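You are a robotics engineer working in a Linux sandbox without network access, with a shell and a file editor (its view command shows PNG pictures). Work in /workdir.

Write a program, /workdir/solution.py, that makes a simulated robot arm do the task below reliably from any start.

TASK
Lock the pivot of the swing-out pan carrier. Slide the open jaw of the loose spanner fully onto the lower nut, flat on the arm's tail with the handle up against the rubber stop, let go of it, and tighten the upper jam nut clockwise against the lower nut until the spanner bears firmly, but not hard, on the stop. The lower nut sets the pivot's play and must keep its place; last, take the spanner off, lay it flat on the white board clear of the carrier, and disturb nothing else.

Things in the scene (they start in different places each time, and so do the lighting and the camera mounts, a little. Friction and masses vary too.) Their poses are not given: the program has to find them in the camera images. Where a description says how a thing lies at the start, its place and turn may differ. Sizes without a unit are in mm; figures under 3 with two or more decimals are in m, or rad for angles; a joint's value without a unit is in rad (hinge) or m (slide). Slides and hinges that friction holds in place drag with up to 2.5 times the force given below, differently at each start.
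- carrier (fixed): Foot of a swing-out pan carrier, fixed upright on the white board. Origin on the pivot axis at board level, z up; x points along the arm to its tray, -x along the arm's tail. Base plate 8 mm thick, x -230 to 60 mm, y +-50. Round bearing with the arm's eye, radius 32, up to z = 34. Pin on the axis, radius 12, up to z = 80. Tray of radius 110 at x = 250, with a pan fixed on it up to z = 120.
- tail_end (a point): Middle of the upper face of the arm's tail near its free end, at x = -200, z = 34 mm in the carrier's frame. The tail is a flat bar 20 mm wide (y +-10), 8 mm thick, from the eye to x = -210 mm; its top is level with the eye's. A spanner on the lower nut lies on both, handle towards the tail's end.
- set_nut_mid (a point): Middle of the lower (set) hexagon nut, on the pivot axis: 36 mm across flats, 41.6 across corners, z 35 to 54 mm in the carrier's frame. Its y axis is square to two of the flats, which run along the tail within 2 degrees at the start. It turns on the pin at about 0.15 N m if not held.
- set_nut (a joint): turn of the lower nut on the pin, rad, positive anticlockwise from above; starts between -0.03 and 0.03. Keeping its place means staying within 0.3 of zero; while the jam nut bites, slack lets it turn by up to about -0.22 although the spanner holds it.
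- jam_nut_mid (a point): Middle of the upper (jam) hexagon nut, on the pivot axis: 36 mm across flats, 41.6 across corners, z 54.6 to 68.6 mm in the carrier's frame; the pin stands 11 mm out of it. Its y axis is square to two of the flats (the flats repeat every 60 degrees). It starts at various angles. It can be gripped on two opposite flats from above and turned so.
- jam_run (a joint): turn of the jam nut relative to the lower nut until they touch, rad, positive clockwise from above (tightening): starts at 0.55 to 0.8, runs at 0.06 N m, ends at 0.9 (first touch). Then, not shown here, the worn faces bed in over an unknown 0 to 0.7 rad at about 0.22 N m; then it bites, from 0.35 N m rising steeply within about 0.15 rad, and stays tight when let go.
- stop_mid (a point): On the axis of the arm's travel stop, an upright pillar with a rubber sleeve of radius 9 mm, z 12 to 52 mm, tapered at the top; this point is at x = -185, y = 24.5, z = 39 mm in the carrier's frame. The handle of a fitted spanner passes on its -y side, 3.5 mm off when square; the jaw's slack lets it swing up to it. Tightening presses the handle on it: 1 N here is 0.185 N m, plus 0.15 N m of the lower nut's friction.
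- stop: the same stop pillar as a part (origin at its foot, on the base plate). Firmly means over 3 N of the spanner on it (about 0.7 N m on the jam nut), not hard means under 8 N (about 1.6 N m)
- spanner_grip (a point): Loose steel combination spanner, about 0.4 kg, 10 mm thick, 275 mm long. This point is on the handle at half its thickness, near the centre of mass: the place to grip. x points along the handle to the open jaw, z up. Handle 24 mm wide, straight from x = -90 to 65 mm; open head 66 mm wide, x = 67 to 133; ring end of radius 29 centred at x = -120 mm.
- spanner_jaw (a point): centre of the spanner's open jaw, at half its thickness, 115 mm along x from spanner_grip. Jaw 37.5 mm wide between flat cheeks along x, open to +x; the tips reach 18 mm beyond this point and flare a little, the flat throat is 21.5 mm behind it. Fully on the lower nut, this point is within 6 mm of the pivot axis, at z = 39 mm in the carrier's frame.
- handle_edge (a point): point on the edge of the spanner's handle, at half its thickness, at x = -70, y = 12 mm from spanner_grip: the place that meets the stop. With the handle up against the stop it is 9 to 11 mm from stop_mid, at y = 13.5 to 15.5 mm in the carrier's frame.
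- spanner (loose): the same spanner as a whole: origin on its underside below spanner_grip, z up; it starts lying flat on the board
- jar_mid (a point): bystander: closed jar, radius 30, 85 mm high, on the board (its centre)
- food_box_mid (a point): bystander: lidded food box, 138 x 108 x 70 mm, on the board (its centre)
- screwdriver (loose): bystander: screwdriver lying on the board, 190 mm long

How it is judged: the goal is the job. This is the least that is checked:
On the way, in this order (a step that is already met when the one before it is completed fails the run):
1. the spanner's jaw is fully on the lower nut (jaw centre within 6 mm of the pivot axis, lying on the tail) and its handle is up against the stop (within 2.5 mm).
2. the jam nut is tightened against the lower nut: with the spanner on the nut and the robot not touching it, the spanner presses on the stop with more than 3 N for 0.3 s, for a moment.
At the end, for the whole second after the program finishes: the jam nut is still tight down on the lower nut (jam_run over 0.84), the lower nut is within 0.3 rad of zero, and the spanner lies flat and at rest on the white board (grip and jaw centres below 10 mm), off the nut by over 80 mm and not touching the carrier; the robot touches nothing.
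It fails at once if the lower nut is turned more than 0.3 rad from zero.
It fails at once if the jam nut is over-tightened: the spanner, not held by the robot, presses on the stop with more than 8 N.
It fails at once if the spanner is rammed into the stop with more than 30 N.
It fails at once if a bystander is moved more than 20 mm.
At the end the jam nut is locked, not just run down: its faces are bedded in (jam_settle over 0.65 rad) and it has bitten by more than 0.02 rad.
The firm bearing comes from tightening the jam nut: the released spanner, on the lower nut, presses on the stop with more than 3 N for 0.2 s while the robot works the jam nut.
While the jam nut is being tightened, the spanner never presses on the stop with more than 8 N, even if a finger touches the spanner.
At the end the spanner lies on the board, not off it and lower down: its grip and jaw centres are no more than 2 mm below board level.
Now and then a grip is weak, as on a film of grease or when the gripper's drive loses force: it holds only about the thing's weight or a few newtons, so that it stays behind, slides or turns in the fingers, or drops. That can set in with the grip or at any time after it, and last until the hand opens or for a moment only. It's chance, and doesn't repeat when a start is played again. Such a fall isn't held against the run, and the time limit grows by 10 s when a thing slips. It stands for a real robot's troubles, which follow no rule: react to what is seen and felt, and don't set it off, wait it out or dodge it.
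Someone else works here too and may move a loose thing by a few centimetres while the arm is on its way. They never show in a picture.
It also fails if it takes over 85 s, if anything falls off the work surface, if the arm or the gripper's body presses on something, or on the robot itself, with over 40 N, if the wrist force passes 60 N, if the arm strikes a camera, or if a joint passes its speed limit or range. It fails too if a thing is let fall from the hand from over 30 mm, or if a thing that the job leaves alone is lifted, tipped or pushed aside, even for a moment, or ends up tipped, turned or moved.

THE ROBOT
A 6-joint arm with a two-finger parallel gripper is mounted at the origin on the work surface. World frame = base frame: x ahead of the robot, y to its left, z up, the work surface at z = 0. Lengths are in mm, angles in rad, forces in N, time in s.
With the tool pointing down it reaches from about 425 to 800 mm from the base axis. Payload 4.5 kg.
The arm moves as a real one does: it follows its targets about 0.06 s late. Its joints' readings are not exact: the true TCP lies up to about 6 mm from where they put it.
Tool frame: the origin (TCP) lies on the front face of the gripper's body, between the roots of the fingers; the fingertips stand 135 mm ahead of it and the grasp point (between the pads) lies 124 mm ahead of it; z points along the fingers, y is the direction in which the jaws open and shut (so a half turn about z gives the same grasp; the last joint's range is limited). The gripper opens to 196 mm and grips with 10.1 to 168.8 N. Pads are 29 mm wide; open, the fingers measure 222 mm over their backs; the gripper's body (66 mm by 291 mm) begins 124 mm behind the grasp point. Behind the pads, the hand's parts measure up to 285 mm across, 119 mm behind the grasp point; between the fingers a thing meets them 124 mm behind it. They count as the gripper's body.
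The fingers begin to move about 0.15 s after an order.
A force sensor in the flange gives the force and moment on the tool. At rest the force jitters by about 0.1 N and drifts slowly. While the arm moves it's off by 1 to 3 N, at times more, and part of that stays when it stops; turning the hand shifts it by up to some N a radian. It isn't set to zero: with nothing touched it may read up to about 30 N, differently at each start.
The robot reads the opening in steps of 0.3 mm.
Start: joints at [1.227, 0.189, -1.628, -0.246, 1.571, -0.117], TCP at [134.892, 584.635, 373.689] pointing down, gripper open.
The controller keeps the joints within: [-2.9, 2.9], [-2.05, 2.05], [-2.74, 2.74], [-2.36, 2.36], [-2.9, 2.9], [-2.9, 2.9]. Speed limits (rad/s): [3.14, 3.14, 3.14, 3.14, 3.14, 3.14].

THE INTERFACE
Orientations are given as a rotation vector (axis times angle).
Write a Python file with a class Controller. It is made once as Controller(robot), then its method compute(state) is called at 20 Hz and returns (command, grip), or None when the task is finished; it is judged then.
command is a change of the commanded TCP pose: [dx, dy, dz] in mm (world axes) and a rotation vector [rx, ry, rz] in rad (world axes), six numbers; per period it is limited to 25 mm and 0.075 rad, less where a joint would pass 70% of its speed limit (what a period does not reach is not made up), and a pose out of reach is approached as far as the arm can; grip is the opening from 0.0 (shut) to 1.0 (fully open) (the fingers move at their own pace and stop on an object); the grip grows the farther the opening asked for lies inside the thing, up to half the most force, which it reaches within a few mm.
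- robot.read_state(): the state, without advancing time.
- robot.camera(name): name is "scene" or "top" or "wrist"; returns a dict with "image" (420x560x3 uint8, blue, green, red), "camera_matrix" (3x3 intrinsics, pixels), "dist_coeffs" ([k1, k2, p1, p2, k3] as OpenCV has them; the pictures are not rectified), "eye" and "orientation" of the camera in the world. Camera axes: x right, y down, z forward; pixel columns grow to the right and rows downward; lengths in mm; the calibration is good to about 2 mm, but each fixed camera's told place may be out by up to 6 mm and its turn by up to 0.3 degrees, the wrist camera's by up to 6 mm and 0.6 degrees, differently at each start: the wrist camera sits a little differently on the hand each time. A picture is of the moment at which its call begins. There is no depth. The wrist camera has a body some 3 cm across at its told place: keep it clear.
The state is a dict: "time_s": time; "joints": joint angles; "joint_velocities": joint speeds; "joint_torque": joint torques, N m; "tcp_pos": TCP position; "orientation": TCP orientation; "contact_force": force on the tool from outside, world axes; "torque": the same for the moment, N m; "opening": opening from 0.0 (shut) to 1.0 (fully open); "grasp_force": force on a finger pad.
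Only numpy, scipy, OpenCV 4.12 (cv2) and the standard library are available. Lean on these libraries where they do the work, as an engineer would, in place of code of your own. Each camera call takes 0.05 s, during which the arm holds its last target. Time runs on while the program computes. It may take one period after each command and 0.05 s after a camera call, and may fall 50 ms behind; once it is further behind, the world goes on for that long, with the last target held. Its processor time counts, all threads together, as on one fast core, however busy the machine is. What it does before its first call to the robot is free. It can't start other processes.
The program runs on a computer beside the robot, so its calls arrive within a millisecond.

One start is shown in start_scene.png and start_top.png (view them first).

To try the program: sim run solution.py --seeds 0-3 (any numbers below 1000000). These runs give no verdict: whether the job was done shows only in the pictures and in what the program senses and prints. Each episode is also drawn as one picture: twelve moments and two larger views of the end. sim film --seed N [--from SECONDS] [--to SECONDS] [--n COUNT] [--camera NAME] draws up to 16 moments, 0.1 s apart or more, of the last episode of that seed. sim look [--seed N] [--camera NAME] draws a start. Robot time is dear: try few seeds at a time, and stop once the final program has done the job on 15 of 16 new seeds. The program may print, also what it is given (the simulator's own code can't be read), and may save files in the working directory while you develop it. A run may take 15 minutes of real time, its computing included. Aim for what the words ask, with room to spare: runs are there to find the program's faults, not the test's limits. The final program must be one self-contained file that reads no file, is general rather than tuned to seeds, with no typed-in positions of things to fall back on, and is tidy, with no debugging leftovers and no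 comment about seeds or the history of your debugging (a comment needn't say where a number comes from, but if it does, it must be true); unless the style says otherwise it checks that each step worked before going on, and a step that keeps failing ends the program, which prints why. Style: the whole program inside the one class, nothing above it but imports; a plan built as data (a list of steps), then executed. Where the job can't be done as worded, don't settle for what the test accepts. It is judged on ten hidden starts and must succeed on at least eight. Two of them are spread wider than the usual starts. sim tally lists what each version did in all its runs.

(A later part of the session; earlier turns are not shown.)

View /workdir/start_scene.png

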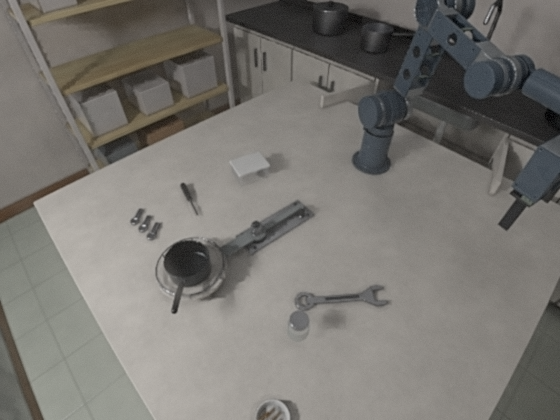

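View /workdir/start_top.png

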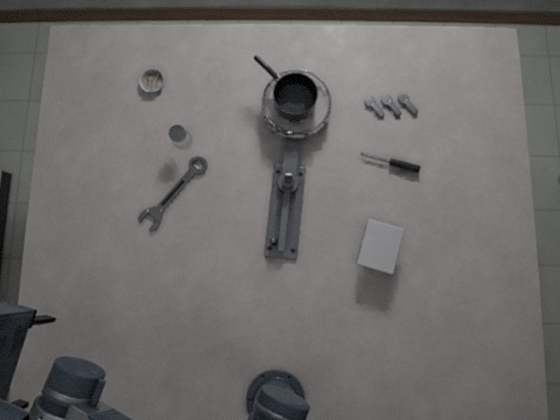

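```bash
cd /workdir; cat > solution.py <<'E'
import cv2
import numpy as np
from scipy.ndimage import map_coordinates
from scipy.optimize import least_squares
from scipy.spatial.transform import Rotation


class Controller:
    """Locks the pan carrier's pivot: spanner on the set nut, jam nut tightened by hand.

    A pose is [x, y, z, heading] in mm and rad. The hand always points down; its pose is
    that of the midpoint between the fingertips, heading towards the wrist camera.
    Actions are generators that set self.target and self.gap and yield once a period.
    """

    class Fault(Exception):
        """A step's check showed that it did not work."""

    PERIOD = 0.05
    ATTEMPTS = 4

    # Robot
    FINGER_LENGTH = 135.0
    FULL_GAP = 196.0
    SHOULDER_OFFSET = 70.0      # sideways from the base axis to the arm's plane
    WRIST_RANGE = 2.84          # usable turn of the last joint
    WRIST_CLEAR_ROWS = 280      # the gripper's body fills the wrist picture below this row
    YIELD = 0.012               # mm a period for each N, when giving way to a force

    # Spanner and carrier
    HANDLE_WIDTH = 24.0
    JAW_X = 115.0               # from the grip point
    STOP_X = -185.0             # from the pivot
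    STOP_SWING = -3.5 / 185.0   # turn of a square spanner up to the stop
    TAIL_TOP = 34.0
    NUT_WIDTH = 36.0
    JAM_TOP = 68.6

    # How the job is done
    TRAVEL_Z = 100.0            # over the pin, the jar and the box
    TIP_CLEARANCE = 1.5         # fingertips above the spanner's underside
    STAND_OFF = 36.0            # jaw centre behind the pivot, clear of both nuts
    JAM_GRIP_Z = 57.5           # fingertips above the set nut, on the jam nut's flats
    LOCK_TORQUE = 1.25          # N m: 4.7 to 6 N on the stop, as the set nut's friction varies

    def __init__(self, robot):
        self.robot = robot
        self.spanner_model = self.build_spanner_model()
        self.carrier_model = self.build_carrier_model()
        self.state = None
        self.sent = None            # pose commanded so far
        self.target = None          # pose to command next
        self.gap = self.FULL_GAP
        self.bias = np.zeros(4)
        self.carrier = None         # as the wrist camera sees it from behind the pivot
        self.spanner = None         # where it was last seen or held
        self.in_hand = None         # spanner in the hand's frame, as the wrist camera sees it
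        self.site = None            # free place on the board for the spanner
        self.seat = None            # hand pose that holds the spanner square on the nut
        self.board_z = 0.0          # board level in the arm's own readings
        self.locked = False

        # Step name, action, and the step to go back to if its check fails.
        self.plan = [
            ("survey the board", self.survey, "survey the board"),
            ("measure the carrier", self.measure_carrier, "measure the carrier"),
            ("pick up the spanner", self.pick_for_fitting, "pick up the spanner"),
            ("bring it to the tail", self.bring_to_tail, "pick up the spanner"),
            ("slide it on the nut", self.slide_on, "pick up the spanner"),
            ("swing it to the stop", self.swing_to_stop, "pick up the spanner"),
            ("let go of it", self.leave_on_nut, "pick up the spanner"),
            ("grip the jam nut", self.grip_jam_nut, "grip the jam nut"),
            ("tighten the jam nut", self.tighten, "grip the jam nut"),
            ("take the spanner off", self.pick_spanner, "take the spanner off"),
            ("lay it on the board", self.put_away, "take the spanner off"),
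        ]
        self.run = self.execute()

    # ------------------------------------------------------------------ plan execution

    def compute(self, state):
        self.state = state
        if self.sent is None:
            self.sent = np.r_[state["tcp_pos"] - np.array([0, 0, self.FINGER_LENGTH]),
                              self.heading_of(state)]
            self.target = self.sent.copy()
        try:
            next(self.run)
        except StopIteration:
            return None
        step = self.target - self.sent
        self.sent = self.target.copy()
        return np.r_[step[:3], 0.0, 0.0, step[3]], self.gap / self.FULL_GAP

    def execute(self):
        names = [name for name, _, _ in self.plan]
        failures = dict.fromkeys(names, 0)
        index = 0
        while index < len(self.plan):
            name, action, fallback = self.plan[index]
            try:
                yield from action()
                self.say(f"{name}: done")
                index += 1
            except self.Fault as fault:
                self.say(f"{name}: {fault}")
                failures[name] += 1
                yield from self.free_hand()
                if failures[name] >= self.ATTEMPTS:
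                    self.say(f"giving up, '{name}' keeps failing: {fault}")
                    return
                index = names.index(fallback)

    def say(self, text):
        print(f"{self.state['time_s']:5.1f} s  {text}")

    def require(self, condition, complaint):
        if not condition:
            raise self.Fault(complaint)

    # ------------------------------------------------------------------ steps

    def survey(self):
        """Find the carrier, the spanner and a free place in the top camera's picture."""
        yield
        shot = self.shoot("top")
        self.carrier, score = self.search(shot, self.carrier_model, (600, 0, 0), 350,
                                          np.arange(-1.2, 1.2, 0.04), 4.0)
        self.require(score > 0.15, f"carrier not found (match {score:.2f})")
        self.spanner = self.spanner_from_above(shot)
        self.site = self.free_site(shot)

    def measure_carrier(self):
        """View the pivot from where the hand will hold the spanner, so camera errors cancel."""
        self.gap = 60.0
        yield from self.travel(self.compose(self.carrier, -100, 0, self.TRAVEL_Z))
        self.carrier = self.see_carrier(self.carrier, 35)
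        yield from self.move(self.level(self.compose(self.carrier, -self.JAW_X + 10), 60))
        yield from self.settle()
        self.carrier = self.see_carrier(self.carrier, 10)
        self.carrier_view = self.hand()
        self.jam_angle = self.see_jam_angle(self.carrier)

    def pick_for_fitting(self):
        """Pick the spanner up level and jaw first, putting it down once more if need be."""
        if not (yield from self.pick_spanner()):
            yield from self.lay_down()
            self.require((yield from self.pick_spanner()), "no level, jaw-first grip")

    def pick_spanner(self):
        """Lift the spanner from wherever it lies; returns whether it is level and jaw first."""
        yield from self.approach_spanner()
        on_tail = self.lies_on_tail(self.spanner)
        flat = on_tail or self.lies_on_board(self.spanner)
        grasp = self.grasp_pose(self.spanner)
        if on_tail:
            # A little to the side away from the stop, so that closing eases the handle off it.
            if self.seat is not None:
                grasp = self.compose(grasp, 0, -self.in_hand[1], 0, -self.in_hand[3])
            grasp = self.compose(grasp, 0, -0.7)
            yield from self.move(self.level(grasp, self.TAIL_TOP + 12))
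            yield from self.move(self.level(grasp, self.TAIL_TOP + self.TIP_CLEARANCE + 0.5), 60)
        else:
            height = 0.0 if flat else max(self.spanner[2] - self.carrier[2], 0.0)
            yield from self.move(self.level(grasp, height + 9), 120)
            touched = yield from self.touch_down(18 if flat else 11, 7.0)
            if flat:
                self.require(touched and self.hand()[2] < 7.0, "fingertips missed the board")
                self.board_z = self.hand()[2]
            yield from self.move(self.compose(self.hand(), 0, 0, self.TIP_CLEARANCE))
        yield from self.close_on(self.HANDLE_WIDTH)
        self.in_hand = self.see_in_hand(self.relative(self.hand(), self.spanner), 15)
        if on_tail:
            yield from self.slide_off()
        yield from self.move(self.level(self.target, self.TRAVEL_Z), 200, self.check_hold)
        yield from self.wait(0.1)
        self.check_in_hand()
        return flat and abs(self.in_hand[3]) < 1

    def bring_to_tail(self):
        """Lower the spanner on the tail behind the nut, and feel the tail's height."""
        jaw = self.compose(self.in_hand, self.JAW_X)
        self.seat = self.compose(self.carrier, *self.relative(jaw, np.zeros(4)))
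        start = self.compose(self.seat, -self.STAND_OFF)
        yield from self.travel(self.level(start, self.TRAVEL_Z), self.check_hold)
        self.check_in_hand()
        resting = self.TAIL_TOP + self.TIP_CLEARANCE
        yield from self.move(self.level(start, resting + 5), 120, self.check_hold)
        self.require((yield from self.touch_down(11, 6.0)), "the tail is not under the spanner")
        self.check_hold()
        self.check_in_hand()
        self.seat[2] = self.hand()[2]
        self.require(abs(self.seat[2] - resting - self.board_z) < 4.5, "it rests on something else")
        self.board_z = self.seat[2] - resting
        yield from self.move(self.compose(self.hand(), 0, 0, 1.2))

    def slide_on(self):
        """Push the jaw over the nut, giving way sideways, until its throat meets the nut."""
        yield from self.tare()
        while True:
            along = self.relative(self.seat, self.hand())[0]
            fx, fy, _, _ = self.load()
            if along > -4 and fx < -2.5:
                break
            self.require(fx > -7, f"the jaw caught on the nut {-along:.0f} mm short")
            self.require(along < 4, "the throat never met the nut")
            self.check_hold()
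            speed = 4.0 if along > -4 or abs(fy) > 1.5 or fx < -1.5 else 14.0
            self.nudge(speed * self.PERIOD, 4 * self.YIELD * self.beyond(fy, 1.0))
            yield
        self.target[:2] = self.compose(self.hand(), -0.5)[:2]
        yield from self.wait(0.15)

    def swing_to_stop(self):
        """Turn the spanner about the nut until its handle is felt on the stop."""
        yield from self.tare()
        start = self.target[3]
        arm = self.JAW_X / 1000
        while True:
            _, fy, _, mz = self.load()
            on_stop = (fy * arm - mz) / (self.STOP_X / 1000)
            on_jaw = fy + on_stop
            if on_stop > 1.2:
                break
            self.require(start - self.target[3] < 0.06, "the handle never met the stop")
            self.check_hold()
            turn = -0.0008
            self.nudge(0, -turn * self.JAW_X + 2 * self.YIELD * self.beyond(on_jaw, 1.0), 0, turn)
            yield
        self.target[[0, 1, 3]] = self.hand()[[0, 1, 3]]
        yield from self.touch_down(4, 5.0)

    def leave_on_nut(self):
        yield from self.open_to(50.0)
        yield from self.move(self.level(self.target, 60))
        yield from self.settle()
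        self.spanner = self.see_spanner(self.spanner, 10, 0.1)
        jaw = self.relative(self.carrier, self.compose(self.spanner, self.JAW_X))
        stop_gap = -self.STOP_X * (jaw[3] - self.STOP_SWING) - jaw[1]
        self.say(f"jaw {np.hypot(*jaw[:2]):.1f} mm off the axis, "
                 f"handle {stop_gap:.1f} mm off the stop")
        self.require(np.hypot(*jaw[:2]) < 4 and abs(jaw[2] - self.TAIL_TOP) < 6,
                     "the jaw is not fully on the nut")
        self.require(stop_gap < 2.0, "the handle is not against the stop")

    def grip_jam_nut(self):
        """Grip two flats. Seeing the pivot from two headings cancels the camera's offset."""
        self.gap = 60.0
        sixth = np.pi / 3
        heading = self.carrier[3] + 0.6 + (self.jam_angle - self.carrier[3] - 0.6) % sixth
        view = self.compose(np.r_[self.carrier[:3], heading], -self.JAW_X + 10)
        yield from self.travel(self.level(view, self.TRAVEL_Z - 5))
        seen = self.see_carrier(self.carrier, 25)
        self.jam_angle = self.see_jam_angle(seen)
        first, second = np.exp(1j * self.carrier_view[3]), np.exp(1j * self.hand()[3])
        offset = complex(*(seen - self.carrier)[:2]) / (second - first)
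        self.require(abs(offset) < 16, "the two views of the pivot disagree")
        axis = complex(*self.carrier[:2]) - offset * first
        heading += (self.jam_angle - self.in_hand[3] - heading + sixth / 2) % sixth - sixth / 2
        grasp = np.array([axis.real, axis.imag, 0, heading])
        yield from self.move(self.level(grasp, self.TRAVEL_Z - 10))
        yield from self.tare()
        yield from self.move(self.level(grasp, self.JAM_GRIP_Z), 50, self.check_free)
        yield from self.close_on(self.NUT_WIDTH)

    def tighten(self):
        """Turn clockwise, slower as the torque rises, and hold the locking torque."""
        start, gripped = self.target[3], self.opening()
        held = []
        while len(held) < 14:
            fx, fy, fz, torque = self.load()
            self.require(self.opening() < gripped + 0.8 and self.state["grasp_force"] > 30,
                         "the fingers are slipping on the nut")
            self.require(start - self.target[3] < 1.9, "the nut does not bite")
            if held or torque > self.LOCK_TORQUE - 0.08:
                held.append(torque)
            rate = np.clip(0.35 * (self.LOCK_TORQUE - torque), -0.1, 0.3)
            self.nudge(*(self.YIELD * self.beyond(np.array([fx, fy, fz]), 2.0)), -rate * self.PERIOD)
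            yield
        turned = start - self.target[3]
        for _ in range(20):
            torque = self.load()[3]
            if torque < 0.5:
                break
            self.nudge(0, 0, 0, 0.2 * torque * self.PERIOD)
            yield
        yield from self.open_to(60.0)
        torque = np.median(held) - self.load()[3]
        self.say(f"turned {turned:.2f} rad, held {torque:.2f} N m")
        self.require(torque > 0.98, "the torque was too low")
        self.locked = True
        yield from self.move(self.level(self.target, self.TRAVEL_Z))

    def put_away(self):
        yield from self.lay_down()
        yield from self.move(self.level(self.target, self.TRAVEL_Z))
        yield from self.settle()
        self.spanner = self.see_spanner(self.spanner, 30, 0.3)
        self.require(self.lies_on_board(self.spanner), "it is not flat on the board")

    # ------------------------------------------------------------------ handling the spanner

    def approach_spanner(self):
        """Bring the open fingers just over the handle, looking again on the way down."""
        self.gap = 56.0
        if not self.lies_on_tail(self.spanner):
            yield from self.travel(self.level(self.compose(self.grasp_pose(self.spanner), -30), 160))
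            self.spanner = self.see_spanner(self.spanner, 90, np.pi)
        for _ in range(3):
            height = 60 if self.lies_on_tail(self.spanner) else 35
            above = self.level(self.grasp_pose(self.spanner), height)
            if np.hypot(*(above - self.target)[:2]) > 45 or abs(above[3] - self.target[3]) > 0.5:
                yield from self.travel(self.level(above, self.TRAVEL_Z))
            yield from self.move(above)
            yield from self.settle()
            expected, self.spanner = self.spanner, self.see_spanner(self.spanner, 60, 0.6)
            shift = self.relative(expected, self.spanner)
            if np.hypot(*shift[:2]) < 8 and abs(shift[3]) < 0.1:
                return
        raise self.Fault("the spanner does not stay in place")

    def grasp_pose(self, spanner):
        """Hand pose at the grip point: jaw first if the last joint allows it."""
        grasp = self.unwind(spanner)
        if abs(grasp[3] - self.arm_heading(grasp)) > self.WRIST_RANGE - 0.06:
            grasp = self.unwind(self.compose(spanner, 0, 0, 0, np.pi))
        return grasp

    def lies_on_tail(self, spanner):
        x, y, z, turn = self.relative(self.carrier, spanner)
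        return -205 < x < -100 and abs(y) < 12 and abs(turn) < 0.25 and abs(z - self.TAIL_TOP) < 8

    def lies_on_board(self, spanner):
        """Whether no part of it is over the carrier's base plate, arm or tray."""
        for along in range(-120, 121, 30):
            x, y, _, _ = self.relative(self.carrier, self.compose(spanner, along))
            margin = 30 if abs(along) > 80 else 12
            if -230 - margin < x < 360 and abs(y) < 50 + margin:
                return False
        return True

    def slide_off(self):
        """Draw the jaw straight back until it is clear of both nuts."""
        yield from self.move(self.compose(self.target, 0, 0, 1.0))
        jaw = self.relative(self.carrier, self.compose(self.spanner, self.JAW_X))
        for _ in range(int((jaw[0] + self.STAND_OFF + 2) / 1.0)):
            fx, fy, _, _ = self.load()
            self.require(abs(fx) < 25, "the jaw is stuck on the nut")
            self.check_hold()
            self.nudge(-1.0, 3 * self.YIELD * self.beyond(fy, 1.5))
            yield
        yield from self.wait(0.1)
        self.check_in_hand()

    def lay_down(self):
        """Carry the spanner to the free place, set it on the board and let go."""
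        place = self.site.copy()
        if abs(self.in_hand[3]) > 1:
            place = self.compose(place, 0, 0, 0, np.pi)
        place = self.unwind(place)
        yield from self.travel(self.level(place, self.TRAVEL_Z), self.check_hold)
        yield from self.move(self.level(place, self.TIP_CLEARANCE + 6), 150, self.check_hold)
        self.require((yield from self.touch_down(14, 7.0)), "the board is not under the spanner")
        self.check_hold()
        yield from self.open_to(56.0)

    def check_hold(self):
        self.require(abs(self.opening() - self.HANDLE_WIDTH) < 3, "the spanner left the fingers")
        self.spanner = self.compose(self.hand(), *self.in_hand)

    def check_in_hand(self):
        shift = self.relative(self.in_hand, self.see_in_hand(self.in_hand, 12))
        self.require(np.abs(shift[:2]).max() < 2 and abs(shift[2]) < 3,
                     "the spanner has shifted in the fingers")

    def free_hand(self):
        """After a fault: let go safely and rise."""
        yield from self.open_to(56.0)
        yield from self.move(self.level(self.target, self.TRAVEL_Z))

    # ------------------------------------------------------------------ motion and touch

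    def wait(self, seconds):
        for _ in range(round(seconds / self.PERIOD)):
            yield

    def settle(self):
        """Wait for the arm to come to rest."""
        for _ in range(10):
            yield
            if np.abs(self.state["joint_velocities"]).max() < 0.02:
                break

    def glide(self, path, seconds, check):
        """Follow path(0..1), easing in and out."""
        count = int(np.ceil(max(seconds, 0.15) / self.PERIOD))
        for i in range(1, count + 1):
            self.target = path((1 - np.cos(np.pi * i / count)) / 2)
            yield
            if check:
                check()

    def duration(self, distance, turn, speed):
        return max(1.57 * distance / speed, 1.57 * abs(turn) / 1.4, np.sqrt(distance / 400))

    def move(self, goal, speed=300.0, check=None):
        """Straight line."""
        start = self.target.copy()
        way = goal - start
        way[3] = self.wrap(way[3])
        seconds = self.duration(np.linalg.norm(way[:3]), way[3], speed)
        yield from self.glide(lambda s: start + s * way, seconds, check)

    def travel(self, goal, check=None):
        """Rise clear of everything, then go round the base to a goal as high, and stop."""
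        if self.target[2] < self.board_z + self.TRAVEL_Z - 11:
            yield from self.move(self.level(self.target, self.TRAVEL_Z - 10), check=check)
        start, end = (np.r_[np.hypot(*p[:2]), np.arctan2(p[1], p[0]), p[2:]]
                      for p in (self.target, self.unwind(goal)))
        way = end - start

        def path(s):
            radius, bearing, z, heading = start + s * way
            return np.array([radius * np.cos(bearing), radius * np.sin(bearing), z, heading])

        distance = np.linalg.norm(way[:3] * [1, max(start[0], end[0]), 1])
        turn = max(abs(way[3]), abs(way[3] - way[1]) / 1.4)
        yield from self.glide(path, self.duration(distance, turn, 480.0), check)
        yield from self.settle()
        if np.abs((self.hand() - self.target) * [1, 1, 1, 200]).max() > 5:
            self.sent = self.hand()
            self.target = self.hand()
            raise self.Fault("the arm did not reach its goal")

    def nudge(self, dx=0.0, dy=0.0, dz=0.0, turn=0.0):
        self.target = self.compose(self.target, dx, dy, dz, turn)

    def touch_down(self, depth, speed):
        """Descend until something pushes back and rest there; returns whether it did."""
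        yield from self.tare()
        for _ in range(int(depth / (speed * self.PERIOD))):
            self.nudge(dz=-speed * self.PERIOD)
            yield
            if self.load()[2] > 2.5:
                self.target[2] = self.hand()[2]
                yield from self.wait(0.1)
                return True
        return False

    def close_on(self, width):
        """Close gently while centring on the thing by feel, then grip firmly."""
        self.gap = width + 12
        yield from self.wait(0.25)
        yield from self.tare()
        while self.gap > width - 10:
            self.gap -= 1.0
            _, fy, _, mz = self.load()
            self.nudge(0, 1.5 * self.YIELD * self.beyond(fy, 1.0), 0, 0.01 * self.beyond(mz, 0.3))
            yield
        self.gap = 0.0
        yield from self.wait(0.15)
        self.require(abs(self.opening() - width) < 2.5, f"the fingers closed to {self.opening():.0f} mm")

    def open_to(self, gap):
        self.gap = gap
        for _ in range(30):
            yield
            if self.opening() > gap - 6:
                return

    def check_free(self):
        self.require(np.abs(self.load()[:3]).max() < 10, "the fingers ran into something")

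    def tare(self):
        yield from self.settle()
        readings = []
        for _ in range(3):
            readings.append(self.load() + self.bias)
            yield
        self.bias = np.mean(readings, axis=0)

    def load(self):
        """Force (N) and moment about the vertical (N m) in the hand's frame, since taring."""
        force = Rotation.from_euler("z", -self.hand()[3]).apply(self.state["contact_force"])
        return np.r_[force, self.state["torque"][2]] - self.bias

    def opening(self):
        return self.state["opening"] * self.FULL_GAP

    def hand(self):
        x, y, z = self.state["tcp_pos"]
        heading = self.sent[3] + self.wrap(self.heading_of(self.state) - self.sent[3])
        return np.array([x, y, z - self.FINGER_LENGTH, heading])

    # ------------------------------------------------------------------ geometry

    @staticmethod
    def heading_of(state):
        x, y, _ = Rotation.from_rotvec(state["orientation"]).apply([1, 0, 0])
        return np.arctan2(y, x)

    @staticmethod
    def wrap(angle):
        return (angle + np.pi) % (2 * np.pi) - np.pi

    @staticmethod
    def beyond(value, dead_band):
        return value - np.clip(value, -dead_band, dead_band)

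    @staticmethod
    def compose(pose, dx=0.0, dy=0.0, dz=0.0, turn=0.0):
        """The pose that lies so far from `pose`, in its own axes."""
        c, s = np.cos(pose[3]), np.sin(pose[3])
        return pose + np.array([c * dx - s * dy, s * dx + c * dy, dz, turn])

    def relative(self, frame, pose):
        dx, dy, dz, turn = pose - frame
        c, s = np.cos(frame[3]), np.sin(frame[3])
        return np.array([c * dx + s * dy, c * dy - s * dx, dz, self.wrap(turn)])

    def level(self, pose, height):
        """The pose at this height over the board."""
        return np.array([pose[0], pose[1], self.board_z + height, pose[3]])

    def arm_heading(self, pose):
        """Heading of the hand at this place when the last joint is at zero."""
        return np.arctan2(pose[1], pose[0]) - np.arcsin(self.SHOULDER_OFFSET / np.hypot(*pose[:2]))

    def unwind(self, pose):
        """The same pose, its heading within half a turn of the last joint's zero."""
        neutral = self.arm_heading(pose)
        return np.r_[pose[:3], neutral + self.wrap(pose[3] - neutral)]

    # ------------------------------------------------------------------ edge models

    @staticmethod
    def edge(corners, z, dark_left=False, spacing=3.0):
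        """Rows of [x, y, z, direction, dark on the left or not known] along a polyline."""
        rows = []
        for a, b in zip(np.array(corners[:-1], float), np.array(corners[1:], float)):
            count = max(1, round(np.linalg.norm(b - a) / spacing))
            direction = np.arctan2(*(b - a)[::-1])
            rows += [[*(a + (b - a) * (i + 0.5) / count), z, direction, dark_left]
                     for i in range(count)]
        return np.array(rows)

    def arc(self, x, y, z, radius, start=0.0, end=360.0, dark_inside=False):
        count = int(np.radians(end - start) * radius / 2.5) + 2
        angles = np.radians(np.linspace(start, end, count))
        return self.edge(np.c_[x + radius * np.cos(angles), y + radius * np.sin(angles)],
                         z, dark_inside)

    def build_spanner_model(self):
        """Edges of the upper face: outline and the dark stripe on the handle."""
        side = np.array([(-92, 12), (60, 12), (96, 32), (108, 33), (122, 31), (131, 24.5),
                         (133, 22), (124.5, 18.75), (93.5, 18.75), (93.5, 0)])
        stripe = [(-58, -5), (48, -5), (48, 5), (-58, 5), (-58, -5)]
        return np.vstack([self.edge(side, 10), self.edge(side * [1, -1], 10),
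                          self.edge(stripe, 10, True, 2.0),
                          self.arc(-120, 0, 10, 29, 30, 330), self.arc(-120, 0, 10, 17)])

    def build_carrier_model(self):
        """Edges of the base plate, its dark bolt heads, the arm and the pin's dark top."""
        parts = [self.edge([(60, 28), (60, 50), (-230, 50), (-230, -50), (60, -50), (60, -28)], 8),
                 self.arc(0, 0, 80, 12, dark_inside=True)]
        for side in (1, -1):
            parts += [self.arc(x, 36 * side, 10, 6.3, dark_inside=True) for x in (42, -212)]
            parts += [self.edge([(-208, 10 * side), (-34, 10 * side)], self.TAIL_TOP),
                      self.edge([(26, 22 * side), (130, 22 * side)], self.TAIL_TOP)]
        parts += [self.arc(0, 0, self.TAIL_TOP, 32, *span) for span in ((48, 158), (202, 312))]
        return np.vstack(parts)

    # ------------------------------------------------------------------ vision

    def shoot(self, name):
        shot = self.robot.camera(name)
        shot["tone"] = np.log(shot["image"].mean(axis=2, dtype=np.float32) + 12)
        shot["rotation"] = Rotation.from_rotvec(shot["orientation"]).as_matrix()
        shot["rows"] = self.WRIST_CLEAR_ROWS if name == "wrist" else shot["tone"].shape[0]
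        return shot

    @staticmethod
    def project(shot, points):
        """Pixels of world points, and which of them are in view."""
        local = (points - shot["eye"]) @ shot["rotation"]
        ray = local[..., :2] / local[..., 2:]
        r2 = np.minimum((ray ** 2).sum(axis=-1, keepdims=True), 1.5)
        k1, k2, _, _, k3 = shot["dist_coeffs"]
        matrix = np.asarray(shot["camera_matrix"])
        pixels = ray * (1 + r2 * (k1 + r2 * (k2 + r2 * k3))) * matrix.diagonal()[:2] + matrix[:2, 2]
        inside = (pixels > 3) & (pixels < [shot["tone"].shape[1] - 4, shot["rows"] - 4])
        return pixels, inside[..., 0] & inside[..., 1]

    def plan_gradient(self, shot, centre, half, cell):
        """Brightness gradient (complex) on a level square, `half` cells either side of centre."""
        steps = np.arange(-half, half + 1) * cell
        x, y = np.meshgrid(centre[0] + steps, centre[1] + steps)
        pixels, visible = self.project(shot, np.dstack([x, y, np.full_like(x, centre[2])]))
        tone = cv2.remap(cv2.GaussianBlur(shot["tone"], (0, 0), 0.7), pixels.astype(np.float32),
                         None, cv2.INTER_LINEAR, borderMode=cv2.BORDER_REPLICATE)
        return (cv2.Sobel(tone, -1, 1, 0) + 1j * cv2.Sobel(tone, -1, 0, 1)) / 8 * visible

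    def search(self, shot, model, centre, reach, headings, cell):
        """Pose near `centre` at which the model's lowest edges best match the picture's."""
        edges = model[model[:, 2] <= 10]
        spots = (edges[:, 0] + 1j * edges[:, 1]) / cell
        size, margin = int(np.abs(spots).max()) + 2, int(reach / cell)
        gradient = self.plan_gradient(shot, np.add(centre[:3], [0, 0, 9]), size + margin, cell)
        field = gradient ** 2 / (np.abs(gradient) ** 2 + 0.03 ** 2)
        field = cv2.GaussianBlur(np.dstack([field.real, field.imag]).astype(np.float32), (0, 0), 0.7)
        best = (None, -1.0)
        for heading in headings:
            turned = spots * np.exp(1j * heading)
            cells = np.rint([turned.imag, turned.real]).astype(int) + size
            low, high = cells.min(axis=1), cells.max(axis=1) + 1
            template = np.zeros((*(high - low), 2), np.float32)
            doubled = 2 * (edges[:, 3] + heading)
            np.add.at(template, tuple(cells - low[:, None]), -np.c_[np.cos(doubled), np.sin(doubled)])
            window = field[low[0]:high[0] + 2 * margin, low[1]:high[1] + 2 * margin]
            _, score, _, spot = cv2.minMaxLoc(cv2.matchTemplate(window, template, cv2.TM_CCORR))
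            if score / len(edges) > best[1]:
                place = centre[:2] + (np.array(spot) - margin) * cell
                best = (np.r_[place, centre[2], heading], score / len(edges))
        return best

    @staticmethod
    def place(points, pose):
        """Model points in the world."""
        c, s = np.cos(pose[3]), np.sin(pose[3])
        return points @ np.array([[c, s, 0], [-s, c, 0], [0, 0, 1]]) + pose[:3]

    def edge_profiles(self, shot, model, pose, reach):
        """Edge strength across each visible model edge, in half pixels up to `reach` pixels."""
        pixels, visible = self.project(shot, self.place(model[:, :3], pose))
        model, pixels = model[visible], pixels[visible]
        ahead = model[:, :3] + np.c_[np.cos(model[:, 3]), np.sin(model[:, 3]), np.zeros(len(model))]
        along = self.project(shot, self.place(ahead, pose))[0] - pixels
        along /= np.linalg.norm(along, axis=1, keepdims=True)
        right = along[:, ::-1] * [-1, 1]
        offsets = np.arange(-reach - 1, reach + 1.1, 0.5)
        samples = (pixels[:, None, None] + offsets[:, None, None] * right[:, None, None]
                   + np.array([-1.5, 0, 1.5])[:, None] * along[:, None, None])
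        tone = map_coordinates(shot["tone"], [samples[..., 1], samples[..., 0]], order=1,
                               mode="nearest").mean(axis=2)
        rise = tone[:, 4:] - tone[:, :-4]
        strength = np.where(model[:, 4:] > 0, np.maximum(rise, 0), np.abs(rise))
        return model, pixels, right, offsets[2:-2], strength

    def refine(self, shot, model, pose):
        """Fit the model to nearby edges; returns the pose and the share of edges confirmed."""
        guess = pose
        for reach in (6, 4, 3, 2, 2):
            edges, pixels, right, offsets, strength = self.edge_profiles(shot, model, pose, reach)
            if len(edges) < 40:
                return pose, 0.0
            rows = np.arange(len(edges))
            peak = (strength * np.exp(-0.5 * (offsets / reach) ** 2))[:, 1:-1].argmax(axis=1) + 1
            before, top, after = (strength[rows, peak + i] for i in (-1, 0, 1))
            fraction = np.clip((after - before) / np.maximum(4 * top - 2 * (before + after), 1e-3), -1, 1)
            found = pixels + (offsets[peak] + 0.5 * fraction)[:, None] * right
            weight = np.clip(top / 0.15, 0, 1)

            def misses(trial):
                return ((self.project(shot, self.place(edges[:, :3], trial))[0] - found) * right).sum(axis=1)

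            pose = least_squares(lambda p: np.r_[misses(p) * weight, (p[2] - guess[2]) / 10], pose,
                                 loss="cauchy", f_scale=reach / 4, x_scale=[1, 1, 3, 0.01],
                                 max_nfev=6).x
        return pose, np.mean((np.abs(misses(pose)) < 1.0) & (top > 0.05))

    def locate(self, model, guess, reach, turn):
        """Pose and quality of a thing in a new wrist picture, within reach and turn of a guess."""
        shot = self.shoot("wrist")
        cell = 3.0 if reach > 70 else 2.0
        headings = guess[3] + np.linspace(-turn, turn, int(2 * turn / (0.016 * cell)) + 2)
        pose, _ = self.search(shot, model, guess, reach, headings, cell)
        return self.refine(shot, model, pose)

    def see_carrier(self, guess, reach):
        pose, quality = self.locate(self.carrier_model, guess, reach, 0.08)
        self.require(quality > 0.4, f"the carrier is not in sight (match {quality:.2f})")
        return pose

    def see_spanner(self, guess, reach, turn):
        pose, quality = self.locate(self.spanner_model, guess, reach, turn)
        self.require(quality > 0.5, f"the spanner is not in sight (match {quality:.2f})")
        return pose

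    def see_in_hand(self, guess, reach):
        self.state = self.robot.read_state()
        hand = self.hand()
        return self.relative(hand, self.see_spanner(self.compose(hand, *guess), reach, 0.06))

    def see_jam_angle(self, carrier):
        """Heading of one of the jam nut's corners."""
        shot = self.shoot("wrist")
        corners = np.radians(np.arange(0, 361, 60))
        hexagon = self.edge(20.3 * np.c_[np.cos(corners), np.sin(corners)], self.JAM_TOP, spacing=1.5)
        headings = np.radians(np.arange(60))
        scores = []
        for heading in headings:
            strength = self.edge_profiles(shot, hexagon, np.r_[carrier[:3], heading], 2)[-1]
            sides = np.minimum(strength, 0.3).reshape(6, -1, strength.shape[1]).mean(axis=1)
            scores.append(np.sort(sides, axis=1)[:, -3:].mean())
        return headings[np.argmax(scores)]

    def spanner_from_above(self, shot):
        pose, score = self.search(shot, self.spanner_model, np.array([520.0, 0, 0]), 520,
                                  np.arange(-np.pi, np.pi, 0.07), 4.0)
        self.require(score > 0.15, f"spanner not found (match {score:.2f})")
        return pose

    def free_site(self, shot):
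        """Pose near the tail at which the spanner has bare board all round it."""
        cell, half, centre = 4.0, 190, np.array([500.0, 0, 0])
        busy = (np.abs(self.plan_gradient(shot, centre, half, cell)) > 0.02).astype(np.uint8)

        def cells(pose, ends):
            points = self.place(np.outer(ends, [1, 0, 0]), pose)
            return np.rint((points - centre)[:, :2] / cell + half).astype(int)

        cv2.line(busy, *cells(self.spanner, [-120, 110]).tolist(), 0, int(100 / cell))
        cv2.line(busy, *cells(self.carrier, [-200, 250]).tolist(), 1, int(110 / cell))
        room = cv2.distanceTransform(1 - busy, cv2.DIST_L2, 5) * cell
        tail = self.compose(self.carrier, -self.JAW_X - self.STAND_OFF)

        def merit(pose):
            columns, rows = cells(pose, np.linspace(-120, 110, 8)).T
            return (min(room[rows, columns].min(), 100) - 0.05 * np.hypot(*(pose - tail)[:2])
                    - 8 * abs(pose[3] - tail[3]))

        sites = [np.array([r * np.cos(bearing), r * np.sin(bearing), 0, bearing + turn])
                 for r in range(460, 661, 40) for bearing in np.arange(-0.95, 0.96, 0.05)
                 for turn in (-1.2, -0.8, -0.4, 0, 0.4, 0.8, 1.2)]
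        return max(sites, key=merit)
E
cat > t3.py <<'E'
import pickle,glob,time,cv2,numpy as np
from solution import Controller
np.set_printoptions(precision=3,suppress=True,linewidth=150)
class Rb:
    def camera(s,n): return dict(s.c)
r=Rb(); C=Controller(r)
def draw(c,model,pose,I=None,k=2,col=(0,0,255)):
    r.c=c; sh=C.shoot('top')
    if I is None: I=cv2.convertScaleAbs(cv2.resize(c['image'],None,fx=k,fy=k,interpolation=cv2.INTER_CUBIC),alpha=1.4)
    for u in C.project(sh,C.place(model[:,:3],pose))[0]: cv2.circle(I,tuple(np.rint((u+.5)*k-.5).astype(int).tolist()),1 if k>2 else 0,col,-1)
    return I
if __name__=='__main__':
    L,P=pickle.load(open('d/p1.pk','rb')); o=[]
    for i,(st,c) in enumerate(P):
        r.c=c; t=time.time()
        m,g=(C.spanner_model,np.array([510,170,0,.8])) if i<2 else (C.carrier_model,np.array([615,-80,0,-.25]))
        p,q=C.locate(m,g,35,.1); print(i,p,q,time.time()-t, np.degrees(C.see_jam_angle(p)) if i>3 else '',time.time()-t)
        o.append(draw(c,m,p,k=3)[:900,450:1100])
    cv2.imwrite('m.png',np.vstack([np.hstack([o[i] for i in j]) for j in ((0,1,2),(4,5,7))]))
    T=np.array([s['torque'][2] for s in L]); print(T[::3])
E
python3 t3.py
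```

View /workdir/m.png

```text
0 [493.324 183.544  -4.214   0.889] 0.761744966442953 0.06261324882507324  0.06261444091796875
1 [495.238 184.056   3.445   0.888] 0.8268398268398268 0.04488253593444824  0.04488348960876465
2 [616.056 -84.651  -2.584  -0.268] 0.6890380313199105 0.06286048889160156  0.06286144256591797
3 [587.887 -77.177  -2.84   -0.265] 0.5882352941176471 0.06030774116516113  0.06030893325805664
4 [611.9   -87.137   8.046  -0.272] 0.46355685131195334 0.04681253433227539 55.0 0.07685494422912598
5 [614.73  -86.435  -4.49   -0.268] 0.7220630372492837 0.06272149085998535 55.0 0.08461451530456543
6 [614.214 -86.962  -2.658  -0.269] 0.708185053380783 0.0453488826751709 55.0 0.06524109840393066
7 [615.93  -91.769  -2.581  -0.262] 0.707936507936508 0.04422402381896973 59.00000000000001 0.06533050537109375
8 [616.163 -82.311  -3.806  -0.275] 0.6602564102564102 0.0425870418548584 55.0 0.06264638900756836
[-0.124 -0.106 -0.114 -0.121 -0.114 -0.129 -0.125 -0.122 -0.126 -0.126 -0.129 -0.139 -0.13  -0.131 -0.139 -0.126 -0.124 -0.131 -0.128 -0.125 -0.129
 -0.118 -0.12  -0.121 -0.116 -0.111 -0.125 -0.112 -0.122 -0.114 -0.109 -0.099 -0.092 -0.079 -0.078 -0.086 -0.092 -0.084 -0.073 -0.08  -0.08  -0.078
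 -0.084 -0.084 -0.077 -0.077 -0.081 -0.08  -0.093 -0.093 -0.079 -0.081 -0.084 -0.102 -0.096 -0.106 -0.101 -0.098 -0.103 -0.113 -0.111 -0.098 -0.108
 -0.104 -0.107 -0.091 -0.1   -0.071 -0.066 -0.06  -0.057 -0.05  -0.056 -0.037 -0.04  -0.059 -0.061 -0.057 -0.067 -0.069 -0.061 -0.093 -0.085 -0.078
 -0.08  -0.089 -0.083 -0.079 -0.09  -0.085 -0.08  -0.075 -0.086 -0.088 -0.086 -0.088 -0.09  -0.082 -0.099 -0.118 -0.097 -0.097 -0.089 -0.083]
```

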